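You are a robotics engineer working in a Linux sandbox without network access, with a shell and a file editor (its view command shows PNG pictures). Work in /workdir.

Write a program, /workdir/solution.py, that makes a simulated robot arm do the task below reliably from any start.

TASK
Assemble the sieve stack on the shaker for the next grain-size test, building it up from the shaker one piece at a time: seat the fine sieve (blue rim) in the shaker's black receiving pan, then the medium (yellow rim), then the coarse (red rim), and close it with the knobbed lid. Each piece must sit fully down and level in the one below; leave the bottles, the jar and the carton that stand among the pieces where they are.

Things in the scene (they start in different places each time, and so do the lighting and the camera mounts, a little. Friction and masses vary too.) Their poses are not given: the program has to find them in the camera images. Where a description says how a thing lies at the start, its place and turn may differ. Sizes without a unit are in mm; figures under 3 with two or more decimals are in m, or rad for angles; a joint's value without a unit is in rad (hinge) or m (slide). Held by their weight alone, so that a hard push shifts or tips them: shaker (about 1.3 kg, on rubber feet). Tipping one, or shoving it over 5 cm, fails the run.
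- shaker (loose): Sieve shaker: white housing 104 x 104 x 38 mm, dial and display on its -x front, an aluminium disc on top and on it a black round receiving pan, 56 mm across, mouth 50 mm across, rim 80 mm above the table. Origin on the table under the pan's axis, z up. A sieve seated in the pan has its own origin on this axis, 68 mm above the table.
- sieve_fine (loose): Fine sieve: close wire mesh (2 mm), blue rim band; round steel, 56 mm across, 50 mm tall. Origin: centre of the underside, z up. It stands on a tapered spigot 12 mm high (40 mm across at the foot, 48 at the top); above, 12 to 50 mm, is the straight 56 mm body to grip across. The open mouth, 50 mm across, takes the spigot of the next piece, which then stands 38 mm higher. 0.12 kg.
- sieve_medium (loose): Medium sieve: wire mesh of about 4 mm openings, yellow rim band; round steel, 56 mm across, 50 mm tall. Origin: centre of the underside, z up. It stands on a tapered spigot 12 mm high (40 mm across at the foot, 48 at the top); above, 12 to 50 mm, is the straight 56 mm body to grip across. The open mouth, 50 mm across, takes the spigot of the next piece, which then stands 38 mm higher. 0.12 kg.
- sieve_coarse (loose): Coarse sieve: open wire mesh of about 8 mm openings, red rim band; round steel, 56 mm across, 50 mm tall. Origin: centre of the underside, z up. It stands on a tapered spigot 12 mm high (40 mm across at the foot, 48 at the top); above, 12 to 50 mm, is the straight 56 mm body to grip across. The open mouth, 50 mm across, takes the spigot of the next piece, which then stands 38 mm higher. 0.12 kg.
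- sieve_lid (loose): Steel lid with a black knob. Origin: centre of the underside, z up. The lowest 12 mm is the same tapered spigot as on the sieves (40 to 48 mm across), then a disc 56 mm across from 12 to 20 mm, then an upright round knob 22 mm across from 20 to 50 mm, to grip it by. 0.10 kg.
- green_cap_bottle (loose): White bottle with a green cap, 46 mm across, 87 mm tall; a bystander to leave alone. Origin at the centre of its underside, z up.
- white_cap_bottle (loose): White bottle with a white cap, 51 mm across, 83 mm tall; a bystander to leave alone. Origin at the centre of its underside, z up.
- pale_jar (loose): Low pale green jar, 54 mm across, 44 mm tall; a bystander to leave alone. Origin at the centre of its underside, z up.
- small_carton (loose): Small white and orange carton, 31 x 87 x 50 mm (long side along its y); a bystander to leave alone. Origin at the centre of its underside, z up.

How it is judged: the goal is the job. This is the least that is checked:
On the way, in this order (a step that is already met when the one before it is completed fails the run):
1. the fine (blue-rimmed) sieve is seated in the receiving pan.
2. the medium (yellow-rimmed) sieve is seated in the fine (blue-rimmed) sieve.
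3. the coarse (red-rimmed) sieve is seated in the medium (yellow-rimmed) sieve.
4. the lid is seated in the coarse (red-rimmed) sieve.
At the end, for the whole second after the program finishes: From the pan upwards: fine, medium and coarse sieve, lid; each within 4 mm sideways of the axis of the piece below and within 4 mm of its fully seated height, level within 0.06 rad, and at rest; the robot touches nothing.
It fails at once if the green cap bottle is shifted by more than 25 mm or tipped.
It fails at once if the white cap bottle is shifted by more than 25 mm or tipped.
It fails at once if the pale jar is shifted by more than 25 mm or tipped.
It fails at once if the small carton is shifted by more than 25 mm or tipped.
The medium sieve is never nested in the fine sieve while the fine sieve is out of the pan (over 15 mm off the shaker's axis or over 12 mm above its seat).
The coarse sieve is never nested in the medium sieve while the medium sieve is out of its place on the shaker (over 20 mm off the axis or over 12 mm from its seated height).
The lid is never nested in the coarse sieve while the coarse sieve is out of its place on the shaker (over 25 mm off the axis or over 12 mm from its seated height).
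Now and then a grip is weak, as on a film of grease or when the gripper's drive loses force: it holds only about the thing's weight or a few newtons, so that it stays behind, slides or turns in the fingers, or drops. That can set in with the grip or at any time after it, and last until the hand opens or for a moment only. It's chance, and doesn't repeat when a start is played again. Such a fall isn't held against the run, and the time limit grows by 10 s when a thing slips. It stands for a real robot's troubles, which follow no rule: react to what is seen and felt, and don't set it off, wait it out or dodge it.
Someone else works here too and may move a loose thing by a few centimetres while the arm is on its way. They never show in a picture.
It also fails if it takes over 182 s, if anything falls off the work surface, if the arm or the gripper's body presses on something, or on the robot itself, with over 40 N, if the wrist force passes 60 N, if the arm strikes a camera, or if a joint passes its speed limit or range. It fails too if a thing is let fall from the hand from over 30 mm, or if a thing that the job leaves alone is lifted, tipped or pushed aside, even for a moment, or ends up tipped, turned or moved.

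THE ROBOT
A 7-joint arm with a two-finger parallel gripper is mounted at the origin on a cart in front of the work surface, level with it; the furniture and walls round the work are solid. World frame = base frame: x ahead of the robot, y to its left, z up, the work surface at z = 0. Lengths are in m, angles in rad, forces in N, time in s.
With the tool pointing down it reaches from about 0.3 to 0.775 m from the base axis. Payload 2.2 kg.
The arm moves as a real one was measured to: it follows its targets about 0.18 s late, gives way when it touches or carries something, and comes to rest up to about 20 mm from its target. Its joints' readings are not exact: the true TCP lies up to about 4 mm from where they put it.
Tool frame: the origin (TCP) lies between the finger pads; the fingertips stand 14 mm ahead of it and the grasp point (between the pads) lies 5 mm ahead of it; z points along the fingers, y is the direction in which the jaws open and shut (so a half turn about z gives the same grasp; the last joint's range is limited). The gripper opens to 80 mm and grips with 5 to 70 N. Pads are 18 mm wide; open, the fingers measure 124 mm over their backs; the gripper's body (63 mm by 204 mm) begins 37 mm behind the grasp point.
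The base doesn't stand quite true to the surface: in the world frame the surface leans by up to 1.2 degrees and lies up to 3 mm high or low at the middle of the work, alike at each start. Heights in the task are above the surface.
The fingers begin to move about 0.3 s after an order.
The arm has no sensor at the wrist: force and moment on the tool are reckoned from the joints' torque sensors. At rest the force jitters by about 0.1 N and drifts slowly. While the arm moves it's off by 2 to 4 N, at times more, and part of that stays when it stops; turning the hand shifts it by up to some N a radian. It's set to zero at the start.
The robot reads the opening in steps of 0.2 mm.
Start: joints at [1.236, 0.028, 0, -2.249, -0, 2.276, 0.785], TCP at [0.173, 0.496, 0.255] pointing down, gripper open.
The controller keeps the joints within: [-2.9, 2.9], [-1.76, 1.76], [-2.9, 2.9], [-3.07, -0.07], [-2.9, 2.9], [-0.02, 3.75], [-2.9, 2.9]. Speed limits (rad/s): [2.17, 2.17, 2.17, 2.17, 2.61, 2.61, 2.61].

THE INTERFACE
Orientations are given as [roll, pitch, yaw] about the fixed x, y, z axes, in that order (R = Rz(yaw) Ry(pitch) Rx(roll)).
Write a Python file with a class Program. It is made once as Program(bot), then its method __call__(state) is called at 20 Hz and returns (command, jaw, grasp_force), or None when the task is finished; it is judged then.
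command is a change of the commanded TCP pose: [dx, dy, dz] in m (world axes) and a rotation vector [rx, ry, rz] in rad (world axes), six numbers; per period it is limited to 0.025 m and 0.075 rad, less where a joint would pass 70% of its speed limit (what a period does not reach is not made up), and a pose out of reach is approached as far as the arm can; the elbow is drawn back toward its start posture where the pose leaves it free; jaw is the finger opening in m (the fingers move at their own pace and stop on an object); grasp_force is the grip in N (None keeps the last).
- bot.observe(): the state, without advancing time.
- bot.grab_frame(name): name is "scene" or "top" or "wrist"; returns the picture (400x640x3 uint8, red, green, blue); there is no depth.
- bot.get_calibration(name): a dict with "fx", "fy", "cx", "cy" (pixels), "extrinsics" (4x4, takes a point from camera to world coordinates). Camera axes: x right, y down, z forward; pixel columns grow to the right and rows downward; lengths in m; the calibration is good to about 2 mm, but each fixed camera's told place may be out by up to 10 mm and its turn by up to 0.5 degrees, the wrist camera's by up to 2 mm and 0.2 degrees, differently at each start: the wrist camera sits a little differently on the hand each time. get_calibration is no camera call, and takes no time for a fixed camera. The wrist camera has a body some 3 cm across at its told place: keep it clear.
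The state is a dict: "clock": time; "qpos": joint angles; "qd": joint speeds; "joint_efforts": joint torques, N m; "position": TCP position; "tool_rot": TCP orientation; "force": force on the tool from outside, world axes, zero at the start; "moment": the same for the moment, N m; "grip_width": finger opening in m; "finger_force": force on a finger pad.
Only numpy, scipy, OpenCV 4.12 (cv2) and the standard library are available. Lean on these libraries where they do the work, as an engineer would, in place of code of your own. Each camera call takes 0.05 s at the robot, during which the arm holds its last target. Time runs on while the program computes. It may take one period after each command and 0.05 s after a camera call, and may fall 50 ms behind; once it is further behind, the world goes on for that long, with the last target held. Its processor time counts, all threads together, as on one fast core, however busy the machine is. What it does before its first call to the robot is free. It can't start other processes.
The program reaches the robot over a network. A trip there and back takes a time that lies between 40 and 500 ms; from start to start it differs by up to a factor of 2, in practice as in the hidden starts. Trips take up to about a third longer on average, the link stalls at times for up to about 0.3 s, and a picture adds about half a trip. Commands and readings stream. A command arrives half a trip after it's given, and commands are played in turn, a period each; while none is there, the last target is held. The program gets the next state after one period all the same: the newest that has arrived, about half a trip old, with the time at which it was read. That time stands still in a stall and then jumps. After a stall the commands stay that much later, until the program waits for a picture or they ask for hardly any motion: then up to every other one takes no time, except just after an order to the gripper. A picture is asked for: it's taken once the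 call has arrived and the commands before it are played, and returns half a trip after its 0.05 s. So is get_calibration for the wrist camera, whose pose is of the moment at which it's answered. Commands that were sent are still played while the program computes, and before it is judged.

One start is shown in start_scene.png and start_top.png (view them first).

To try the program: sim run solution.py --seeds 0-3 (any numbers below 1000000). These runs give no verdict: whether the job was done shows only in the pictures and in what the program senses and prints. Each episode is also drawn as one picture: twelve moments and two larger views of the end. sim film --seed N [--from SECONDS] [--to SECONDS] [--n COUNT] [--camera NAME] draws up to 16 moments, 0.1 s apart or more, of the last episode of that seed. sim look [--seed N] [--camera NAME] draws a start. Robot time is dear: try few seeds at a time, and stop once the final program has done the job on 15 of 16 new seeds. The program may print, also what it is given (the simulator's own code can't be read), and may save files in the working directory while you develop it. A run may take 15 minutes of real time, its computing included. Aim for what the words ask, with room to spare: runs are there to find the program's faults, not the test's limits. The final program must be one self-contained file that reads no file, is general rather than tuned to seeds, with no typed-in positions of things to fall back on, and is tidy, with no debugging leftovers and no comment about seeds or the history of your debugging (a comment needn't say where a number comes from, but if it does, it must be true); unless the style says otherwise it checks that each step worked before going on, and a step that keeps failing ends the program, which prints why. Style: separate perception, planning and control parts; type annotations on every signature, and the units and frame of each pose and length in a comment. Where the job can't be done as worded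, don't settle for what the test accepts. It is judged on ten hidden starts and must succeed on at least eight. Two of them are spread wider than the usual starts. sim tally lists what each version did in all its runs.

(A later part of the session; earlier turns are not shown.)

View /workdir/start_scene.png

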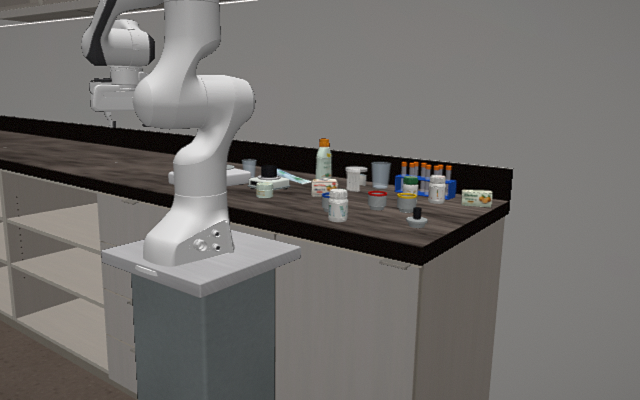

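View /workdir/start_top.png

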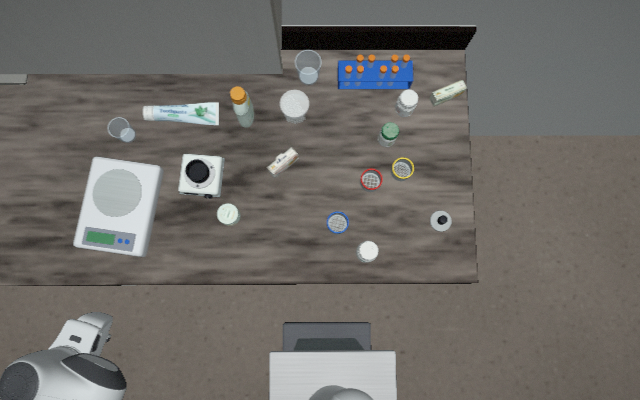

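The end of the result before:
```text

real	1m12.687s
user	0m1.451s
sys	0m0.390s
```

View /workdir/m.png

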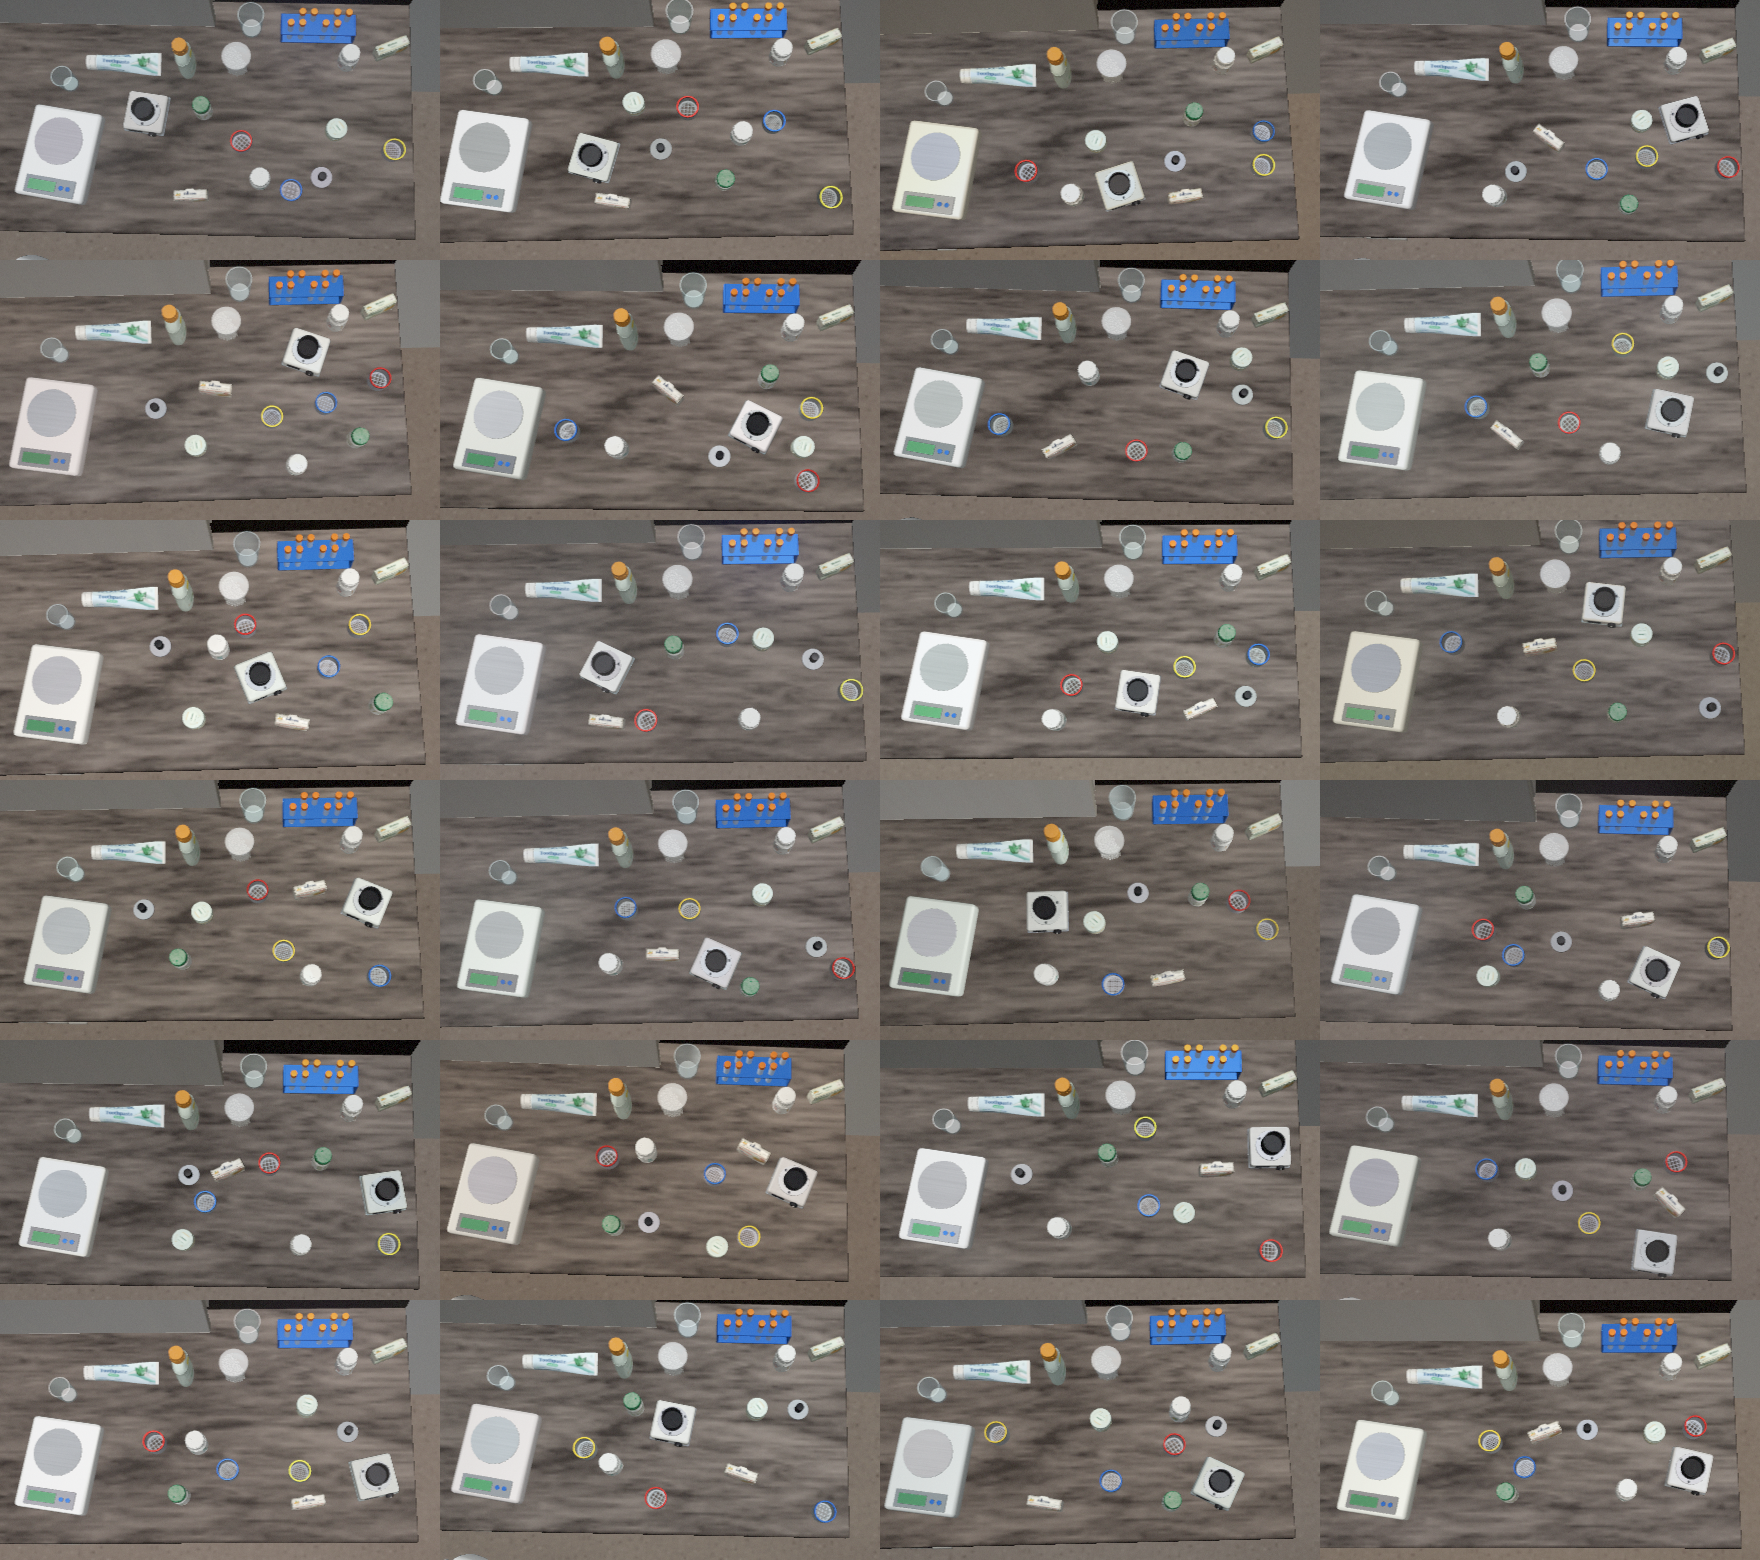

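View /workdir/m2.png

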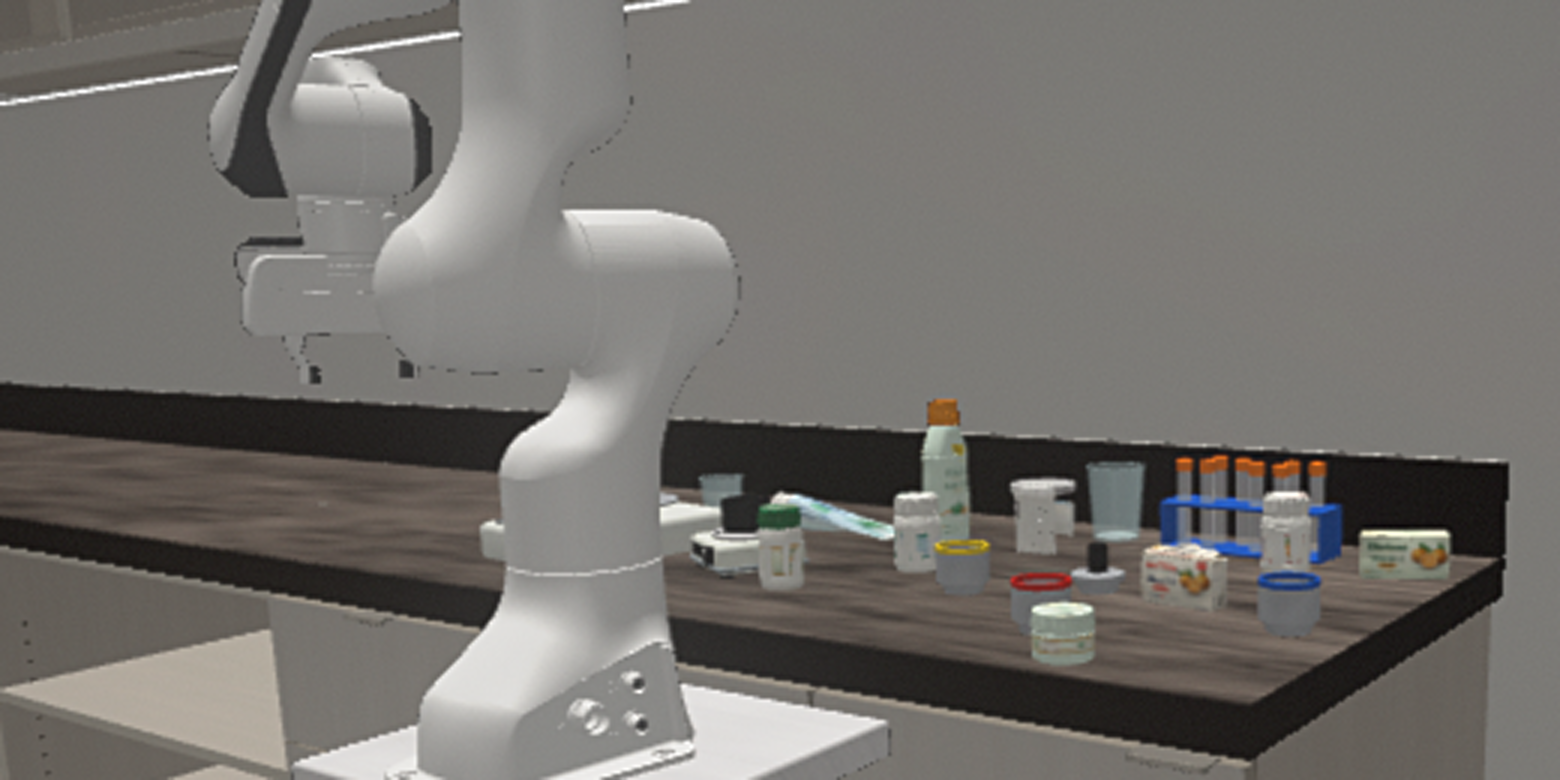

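```bash
cd /workdir; cat > dev/tri.py <<'E'
import cv2,numpy as np,pickle
np.set_printoptions(precision=3,suppress=True)
log,pics=pickle.load(open('dev/data/probe.pkl','rb'))
def ray(c,u,v):
    T=c['extrinsics']; return T[:3,3],T[:3,:3]@np.array([(u-c['cx'])/c['fx'],(v-c['cy'])/c['fy'],1])
top,sc=pics[0][2],pics[1][2]
o,d=ray(top,290,72)
for a,b in [((0,34),(228,0)),((0,26),(80,14)),((0,18),(84,4))]:
    o2,d1=ray(sc,*a);_,d2=ray(sc,*b);n=np.cross(d1,d2)
    print(o+d*((o2-o)@n)/(d@n))
def tri(a,b):
    o,d=ray(top,*a);o2,d2=ray(sc,*b)
    t=np.linalg.lstsq(np.c_[d,-d2],o2-o,rcond=None)[0];return o+t[0]*d,o2+t[1]*d2
f=lambda x,y:(60+x/3.5,20+y/3.5); g=lambda x,y:(x/3,y/3)
for n,a,b in [('tall',(646,250),(943,400)),('cup',(848,288),(1043,483)),('wb',(1255,270),(1286,494)),('yellow',(903,602),(962,545)),('blue',(1405,608),(1289,578)),('glass',(897,140),(1115,465)),('corner',(1492,930),(1250,703))]: print(n,tri(f(*a),g(*b)))
for p in [(375,510),(318,820),(135,470),(1460,100),(0,925)]:
    o,d=ray(top,*f(*p)); print(o-d*o[2]/d[2])
E
python3 dev/tri.py
```

```text
[0.625 0.094 0.643]
[0.616 0.093 0.665]
[0.601 0.091 0.699]
tall (array([0.777, 0.227, 0.177]), array([0.781, 0.221, 0.178]))
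cup (array([0.784, 0.093, 0.084]), array([0.788, 0.087, 0.085]))
wb (array([ 0.798, -0.204,  0.087]), array([ 0.801, -0.211,  0.09 ]))
yellow (array([0.557, 0.053, 0.053]), array([0.561, 0.047, 0.054]))
blue (array([ 0.553, -0.312,  0.053]), array([ 0.557, -0.319,  0.055]))
glass (array([0.896, 0.058, 0.092]), array([0.899, 0.052, 0.093]))
corner (array([ 0.322, -0.379,  0.005]), array([ 0.326, -0.385,  0.007]))
[0.637 0.454 0.   ]
[0.403 0.484 0.   ]
[0.668 0.638 0.   ]
[ 0.973 -0.39   0.   ]
[0.326 0.711 0.   ]
```

```bash
cd /workdir; cat > dev/p1.py <<'E'
"""Builds the sieve stack on the shaker: fine, medium and coarse sieve, then the lid.

Lengths are in m, angles in rad, forces in N, times in s. Poses are in the world frame (the
robot's base frame) unless a comment names the tool frame or a thing's own frame, whose origin
is the centre of its underside, z up.
"""
from __future__ import annotations

from collections import deque
from dataclasses import dataclass, field
from typing import Any, Callable, Generator, Optional, TypeVar

import cv2
import numpy as np
from scipy.ndimage import map_coordinates
from scipy.optimize import least_squares
from scipy.spatial.transform import Rotation

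cv2.setNumThreads(1)

Array = np.ndarray
Result = TypeVar("Result")
Command = tuple[Array, float, float]  # TCP step (m, rad; world axes), jaw opening (m), grip (N)
Steps = Generator[Command, None, Result]  # a behaviour: yields one command per period


# ======================================================================================
# The things
# ======================================================================================

@dataclass(frozen=True)
class Patch:
    """A level ring or disc on or round a thing, and how much its brightness counts for it."""
    z: float  # m, thing's frame
    inner: float  # radius, m
    outer: float  # radius, m
    weight: float


@dataclass(frozen=True)
class Wall:
    """An upright round wall whose outline shows as an edge."""
    radius: float  # m
    low: float  # m, thing's frame
    high: float  # m, thing's frame
    rise: int  # +1 if the picture's channel rises outwards across the outline, -1 if it falls
    bore: bool = False  # the wall of a hole


@dataclass(frozen=True)
class Part:
    """A part of the stack and what it looks like."""
    name: str
    channel: str  # the colour channel in which it stands out
    patches: tuple[Patch, ...]  # for finding it
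    walls: tuple[Wall, ...]  # for measuring it
    height: float  # m
    grip_z: float = 0.0  # height of the grasp point, m, thing's frame
    grip_width: float = 0.0  # m


RADIUS = 0.028  # m, of the pan, the sieves and the lid
SPIGOT = 0.012  # m, how deep a piece sits in the one below
HOUSING_HEIGHT = 0.044  # m, with the aluminium disc
HOUSING_REACH = 0.076  # m, from the pan's axis to the housing's corners


def sieve(name: str, colour: str) -> Part:
    patches = (Patch(0.05, 0.024, 0.029, 1.0), Patch(0.05, 0.0, 0.019, -0.7), Patch(0.05, 0.034, 0.039, -0.7))
    walls = (Wall(0.0283, 0.044, 0.05, -1), Wall(0.0248, 0.044, 0.05, 1, bore=True))
    return Part(name, colour, patches, walls, 0.05, 0.034, 0.056)


SHAKER = Part("shaker", "grey", (Patch(0.08, 0.0, 0.025, -1.0), Patch(0.04, 0.037, 0.049, 1.0)),
              (Wall(RADIUS, HOUSING_HEIGHT, 0.08, 1),), 0.08)
LID = Part("lid", "grey",
           (Patch(0.04, 0.0, 0.009, -0.7), Patch(0.02, 0.017, 0.026, 1.0), Patch(0.02, 0.032, 0.038, -0.4)),
           (Wall(0.011, 0.02, 0.05, 1), Wall(RADIUS, 0.02, 0.02, -1)), 0.05, 0.036, 0.022)
PIECES = (sieve("fine sieve", "blue"), sieve("medium sieve", "yellow"), sieve("coarse sieve", "red"), LID)


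@dataclass
class Obstacle:
    """Something that stands on the bench, as an upright prism."""
    centre: Array  # xy, m
    outline: Array  # (n, 2) points relative to the centre, m
    height: float  # m above the bench
    portrait: Optional[Array] = None  # its top as the top camera saw it, on a grid of CELL


def circle(radius: float, count: int = 48) -> Array:
    """(count, 2) points round the origin, in the radius's unit."""
    angles = np.arange(count) * 2 * np.pi / count
    return radius * np.column_stack([np.cos(angles), np.sin(angles)])


# ======================================================================================
# Perception
# ======================================================================================

CELL = 0.002  # m, grid step of the plan views
WORK_CENTRE = np.array([0.53, 0.0])  # xy, m: middle of the part of the bench in the arm's reach
WORK_HALF = np.array([0.24, 0.48])  # m, its half size
SURROUND = np.array([0.13, 0.15])  # m, how much further out the hand could touch something


class View:
    """One picture and the camera's pose (4x4, camera to world, m) when it was taken."""

    def __init__(self, picture: Array, lens: dict[str, Any], pose: Array) -> None:
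        self.picture = picture
        self.pose = pose
        self.eye = pose[:3, 3]
        matrix = np.array([[lens["fx"], 0, lens["cx"]], [0, lens["fy"], lens["cy"]], [0, 0, 1]])
        self.projection = matrix @ np.linalg.inv(pose)[:3]
        self.clear = np.ones(picture.shape[:2], np.float32)  # 0 where the hand or its load hides the scene
        self._channels: dict[str, Array] = {}

    def channel(self, name: str) -> Array:
        """How grey (bright), red, yellow, blue or green each pixel is, about 0 to 1."""
        if name not in self._channels:
            r, g, b = cv2.split(self.picture.astype(np.float32) / 255)
            if name == "grey":
                value = (r + g + b) / 3
            else:
                excess = {"red": lambda: r - np.maximum(g, b) - np.abs(g - b),
                          "yellow": lambda: np.minimum(r, g) - b - np.abs(r - g),
                          "blue": lambda: b - r - np.maximum(g - b, 0),
                          "green": lambda: g - np.maximum(r, b)}[name]()
                value = np.maximum(excess, 0) / (np.maximum(np.maximum(r, g), b) + 0.1)
            self._channels[name] = value
        return self._channels[name]

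    def project(self, points: Array) -> Array:
        """Pixels (column, row) of world points (..., 3), m."""
        h = points @ self.projection[:, :3].T + self.projection[:, 3]
        return h[..., :2] / h[..., 2:]

    def to_level(self, pixels: Array, z: float) -> Array:
        """World xy (n, 2), m, at which the rays through the pixels (n, 2) have height z."""
        level = self.projection @ np.array([[1, 0, 0], [0, 1, 0], [0, 0, z], [0, 0, 1]])
        return cv2.perspectiveTransform(np.float64(pixels)[None], np.linalg.inv(level))[0]

    def plan(self, image: Array, centre: Array, half: Array | float, z: float) -> Array:
        """The image laid on the level z round centre (xy, m): columns along x, rows along y."""
        cells = np.round(np.broadcast_to(half, 2) / CELL).astype(int)
        x0, y0 = centre - cells * CELL
        grid = np.array([[CELL, 0, x0], [0, CELL, y0], [0, 0, z], [0, 0, 1]])
        return cv2.warpPerspective(image, self.projection @ grid, tuple(2 * cells + 1),
                                   flags=cv2.INTER_LINEAR | cv2.WARP_INVERSE_MAP)

    def fill(self, image: Array, points: Array, value: float) -> None:
        """Paints the convex outline of world points (n, 3), m, into the image."""
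        cv2.fillConvexPoly(image, cv2.convexHull(np.round(self.project(points)).astype(np.int32)), value)


def cylinder(origin: Array, radius: float, low: float, high: float) -> Array:
    """Points (n, 3) on both ends of an upright cylinder, low to high above the origin, m."""
    ring = circle(radius, 24)
    return origin + np.vstack([np.column_stack([ring, np.full(len(ring), z)]) for z in (low, high)])


def peak(score: Array, centre: Array) -> tuple[Array, float]:
    """World xy (m) and value of the best cell of a plan view round centre."""
    _, value, _, cell = cv2.minMaxLoc(score)
    return centre + (np.array(cell) - np.array(score.shape[::-1]) // 2) * CELL, value


def search(view: View, part: Part, centre: Array, half: Array | float, z: float) -> tuple[Array, float]:
    """The likeliest origin (xyz, m) of a part standing at height z within half of centre, and its score."""
    border = 25
    offsets = np.hypot(*np.mgrid[-border:border + 1, -border:border + 1]) * CELL
    span = np.asarray(half) + border * CELL
    shown = view.channel(part.channel) * view.clear
    score, seen = 0.0, 1.0
    for patch in part.patches:
        kernel = ((offsets >= patch.inner) & (offsets <= patch.outer)).astype(np.float32)
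        total, share = (cv2.filter2D(view.plan(image, centre, span, z + patch.z), -1, kernel / kernel.sum())
                        for image in (shown, view.clear))
        score = score + patch.weight * total / np.maximum(share, 0.05)
        seen = np.minimum(seen, share)
    score = np.where(seen > 0.35, score, -1)[border:-border, border:-border]
    xy, value = peak(score, centre)
    return np.append(xy, z), value


@dataclass
class Sighting:
    """A part as measured in a picture."""
    origin: Array  # xyz, m
    share: float  # how much of its outline was in view, 0 to 1
    agreement: float  # how much of that lay where the model has it, 0 to 1


def wall_outline(view: View, wall: Wall, origin: Array) -> tuple[Array, Array]:
    """The wall's outline as the camera sees it: points (n, 3), m, thing's frame, and outward normals."""
    normals = np.column_stack([circle(1.0, 72), np.zeros(72)])
    points = normals * wall.radius
    lean = normals[:, :2] @ (view.eye - origin)[:2] - wall.radius
    points[:, 2] = np.where((lean > 0) != wall.bore, wall.low, wall.high)
    return points, normals


def find_edges(view: View, part: Part, origin: Array, span: float) -> tuple[Array, Array, Array, Array, int]:
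    """Looks for the part's edges within span (m) of where they would be with its origin here.

    Returns, for each outline point in view: the point (m, thing's frame), the edge's pixel, the
    direction across the edge and whether an edge was found; then the number of outline points.
    """
    steps = np.linspace(-span, span, 41)
    found = []
    for wall in part.walls:
        points, normals = wall_outline(view, wall, origin)
        pixels = view.project(origin + points[:, None] + normals[:, None] * steps[:, None])
        where = [pixels[..., 1], pixels[..., 0]]
        profile = map_coordinates(view.channel(part.channel), where, order=1, mode="nearest")
        in_view = map_coordinates(view.clear, where, order=1).min(axis=1) > 0.99
        slope = cv2.GaussianBlur(wall.rise * np.gradient(profile, axis=1), (9, 1), 1.5)
        best = np.argmax(slope[:, 2:-2], axis=1) + 2
        rows = np.arange(len(best))
        contrast = wall.rise * (profile[rows, np.minimum(best + 6, 40)] - profile[rows, np.maximum(best - 6, 0)])
        across = pixels[:, -1] - pixels[:, 0]
        across /= np.linalg.norm(across, axis=1, keepdims=True)
        found.append([a[in_view] for a in (points, pixels[rows, best], across, contrast > 0.08)])
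    points, pixels, across, sharp = (np.concatenate(column) for column in zip(*found))
    return points, pixels, across, sharp, 72 * len(part.walls)


def measure(view: View, part: Part, guess: Array, z_spread: float) -> Optional[Sighting]:
    """Fits the upright part's outline to the picture, from a guess of its origin (xyz, m).

    The height comes from the outline's size, held to the guess within about z_spread (m).
    """
    origin = guess
    for span in (0.005, 0.003, 0.002):
        points, pixels, across, sharp, count = find_edges(view, part, origin, span)
        if sharp.sum() < 12:
            return None

        def misses(at: Array) -> Array:
            return np.sum((view.project(at + points) - pixels) * across, axis=1)

        origin = least_squares(lambda at: np.append(misses(at)[sharp], (at[2] - guess[2]) / z_spread),
                               origin, loss="soft_l1", f_scale=0.7, x_scale=0.001, max_nfev=15).x
    tolerance = 0.0007 * view.projection[:2, :3].std() * 2 / np.linalg.norm(view.eye - origin - [0, 0, part.height])
    return Sighting(origin, len(points) / count, float(np.mean(sharp & (np.abs(misses(origin)) < max(tolerance, 1.5)))))


def standing_out(view: View) -> Array:
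    """How much each pixel differs from the dark bench by being bright or coloured, 0 to 1."""
    grey = view.channel("grey")
    bench = float(np.median(grey[::4, ::4]))
    colour = np.maximum(view.channel("green") * 1.5, view.channel("blue") * 0.5)
    return np.clip(np.maximum((grey - 1.3 * bench) / (0.5 * bench), colour / 0.2 - 0.2), 0, 1)
E
cat > dev/t1.py <<'E'
import sys; sys.path.insert(0,'dev')
from p1 import *
import pickle,time
np.set_printoptions(precision=4,suppress=True,linewidth=200)
log,pics=pickle.load(open('dev/data/probe.pkl','rb'))
c=pics[0][2]; out=[]; out2=[]
for s in range(48):
    im=cv2.imread(f'dev/looks/top_{s}.png')[...,::-1].copy(); v=View(im,c,c['extrinsics']); d=im.copy(); r=[]
    t=time.time()
    for p in (SHAKER,)+PIECES:
        o,sc=search(v,p,WORK_CENTRE,WORK_HALF,0.); r.append(sc)
        cv2.circle(d,tuple(v.project(o+[0,0,p.height]).round().astype(int)),15,(255,0,255),1)
    print(s,np.array(r),round(time.time()-t,2))
    out.append(d[40:300,60:500,::-1]); out2.append((standing_out(v)*255).astype(np.uint8)[40:300,60:500])
cv2.imwrite('m.png',np.vstack([np.hstack(out[i:i+4]) for i in range(24,48,4)]))
cv2.imwrite('m2.png',np.vstack([np.hstack(out2[i:i+4]) for i in range(6,30,4)]))
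top=View(pics[0][1],c,c['extrinsics'])
for k,p in [(5,1),(6,1),(7,2),(8,2),(9,3),(10,0),(9,2),(5,2)]:
    p=PIECES[p]; o,_=search(top,p,WORK_CENTRE,WORK_HALF,0.)
    v=View(pics[k][1],pics[k][2],pics[k][2]['extrinsics']); t=time.time()
    g,sc=search(v,p,o[:2],0.07,0.); print(p.name,o,g,sc,measure(v,p,g,.01),time.time()-t)
E
python3 dev/t1.py
```

View /workdir/m.png

View /workdir/m2.png

```text
0 [0.6723 0.4303 0.2929 0.3971 0.4239] 0.31
1 [0.6982 0.4052 0.3168 0.3964 0.4269] 0.31
2 [0.6993 0.3846 0.2986 0.417  0.4266] 0.28
3 [0.6074 0.3776 0.2401 0.388  0.3778] 0.28
4 [0.5569 0.433  0.3732 0.4191 0.3622] 0.26
5 [0.5949 0.4084 0.3508 0.4219 0.3395] 0.26
6 [0.4841 0.3554 0.3159 0.3655 0.3488] 0.27
7 [0.5522 0.4524 0.4088 0.4216 0.322 ] 0.27
8 [0.5293 0.3762 0.3496 0.4209 0.4054] 0.28
9 [0.5515 0.3825 0.3143 0.4068 0.3727] 0.29
10 [0.6485 0.3361 0.2928 0.4022 0.3773] 0.29
11 [0.725  0.4379 0.3317 0.3848 0.4972] 0.28
12 [0.578  0.4314 0.3634 0.358  0.4106] 0.29
13 [0.5088 0.3831 0.2991 0.366  0.3905] 0.29
14 [0.6681 0.3844 0.2797 0.4214 0.4186] 0.28
15 [0.5148 0.4024 0.3497 0.3702 0.3268] 0.28
16 [0.6164 0.4413 0.347  0.3977 0.4069] 0.27
17 [0.5205 0.3608 0.2958 0.428  0.3431] 0.28
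18 [0.6725 0.3966 0.2622 0.3878 0.3982] 0.28
19 [0.5432 0.3685 0.2538 0.4017 0.3866] 0.28
20 [0.6008 0.3817 0.2436 0.3641 0.4368] 0.28
21 [0.5311 0.3803 0.3315 0.3861 0.2989] 0.27
22 [0.5662 0.3764 0.3429 0.381  0.4371] 0.28
23 [0.6336 0.3624 0.2482 0.4009 0.4489] 0.28
24 [0.559  0.3817 0.3985 0.4138 0.3748] 0.28
25 [0.5212 0.3881 0.2476 0.3926 0.344 ] 0.28
26 [0.5095 0.3619 0.3536 0.4076 0.3156] 0.28
27 [0.6739 0.4008 0.3201 0.3785 0.4368] 0.28
28 [0.5454 0.3987 0.2862 0.3998 0.4027] 0.28
29 [0.663  0.3818 0.302  0.4471 0.46  ] 0.27
30 [0.5958 0.3785 0.3052 0.4036 0.4282] 0.28
31 [0.4923 0.3933 0.3254 0.3862 0.3732] 0.29
32 [0.5941 0.4312 0.384  0.4227 0.3489] 0.29
33 [0.6642 0.4038 0.3228 0.4282 0.3886] 0.28
34 [0.5473 0.3782 0.3377 0.387  0.3312] 0.28
35 [0.5523 0.3605 0.34   0.3837 0.3447] 0.28
36 [0.5626 0.3872 0.3832 0.4139 0.3539] 0.28
37 [0.5841 0.4333 0.3925 0.4154 0.3604] 0.28
38 [0.5433 0.4135 0.3738 0.4001 0.3367] 0.28
39 [0.6188 0.4114 0.3759 0.4143 0.3948] 0.28
40 [0.5434 0.3926 0.3904 0.4106 0.3103] 0.27
41 [0.5555 0.3543 0.2602 0.4034 0.3673] 0.27
42 [0.4838 0.378  0.3519 0.3663 0.2866] 0.27
43 [0.6123 0.3817 0.34   0.4392 0.3149] 0.27
44 [0.609  0.4202 0.2848 0.394  0.4599] 0.28
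45 [0.6989 0.4384 0.3028 0.4001 0.4144] 0.27
46 [0.6161 0.432  0.3301 0.4413 0.3407] 0.26
47 [0.608  0.409  0.3083 0.4053 0.4289] 0.27
medium sieve [0.558 0.054 0.   ] [0.556 0.048 0.   ] 0.26447153091430664 Sighting(origin=array([0.5553, 0.0477, 0.0002]), share=1.0, agreement=1.0) 0.016814470291137695
medium sieve [0.558 0.054 0.   ] [0.556 0.05  0.   ] 0.2736366391181946 Sighting(origin=array([0.555 , 0.0496, 0.0006]), share=0.9166666666666666, agreement=1.0) 0.016003847122192383
coarse sieve [ 0.448 -0.112  0.   ] [ 0.444 -0.116  0.   ] 0.4170757532119751 Sighting(origin=array([ 0.444 , -0.1168,  0.0024]), share=1.0, agreement=1.0) 0.015370607376098633
coarse sieve [ 0.448 -0.112  0.   ] [ 0.444 -0.114  0.   ] 0.45051267743110657 Sighting(origin=array([ 0.4445, -0.1145,  0.0027]), share=1.0, agreement=1.0) 0.016698360443115234
lid [ 0.626 -0.07   0.   ] [ 0.624 -0.072  0.   ] 0.4123593270778656 Sighting(origin=array([ 0.6224, -0.0728, -0.0036]), share=1.0, agreement=0.8819444444444444) 0.01793503761291504
fine sieve [ 0.554 -0.312  0.   ] [ 0.55  -0.316  0.   ] 0.4563784599304199 Sighting(origin=array([ 0.5494, -0.3159,  0.0045]), share=1.0, agreement=0.9930555555555556) 0.01894211769104004
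coarse sieve [ 0.448 -0.112  0.   ] [ 0.442 -0.112  0.   ] 0.3996102213859558 Sighting(origin=array([ 0.4416, -0.1112,  0.0017]), share=0.9236111111111112, agreement=0.7669172932330827) 0.017625093460083008
coarse sieve [ 0.448 -0.112  0.   ] [ 0.44  -0.116  0.   ] 0.5001731514930725 Sighting(origin=array([ 0.4413, -0.1146,  0.0047]), share=1.0, agreement=0.9305555555555556) 0.016436338424682617
```

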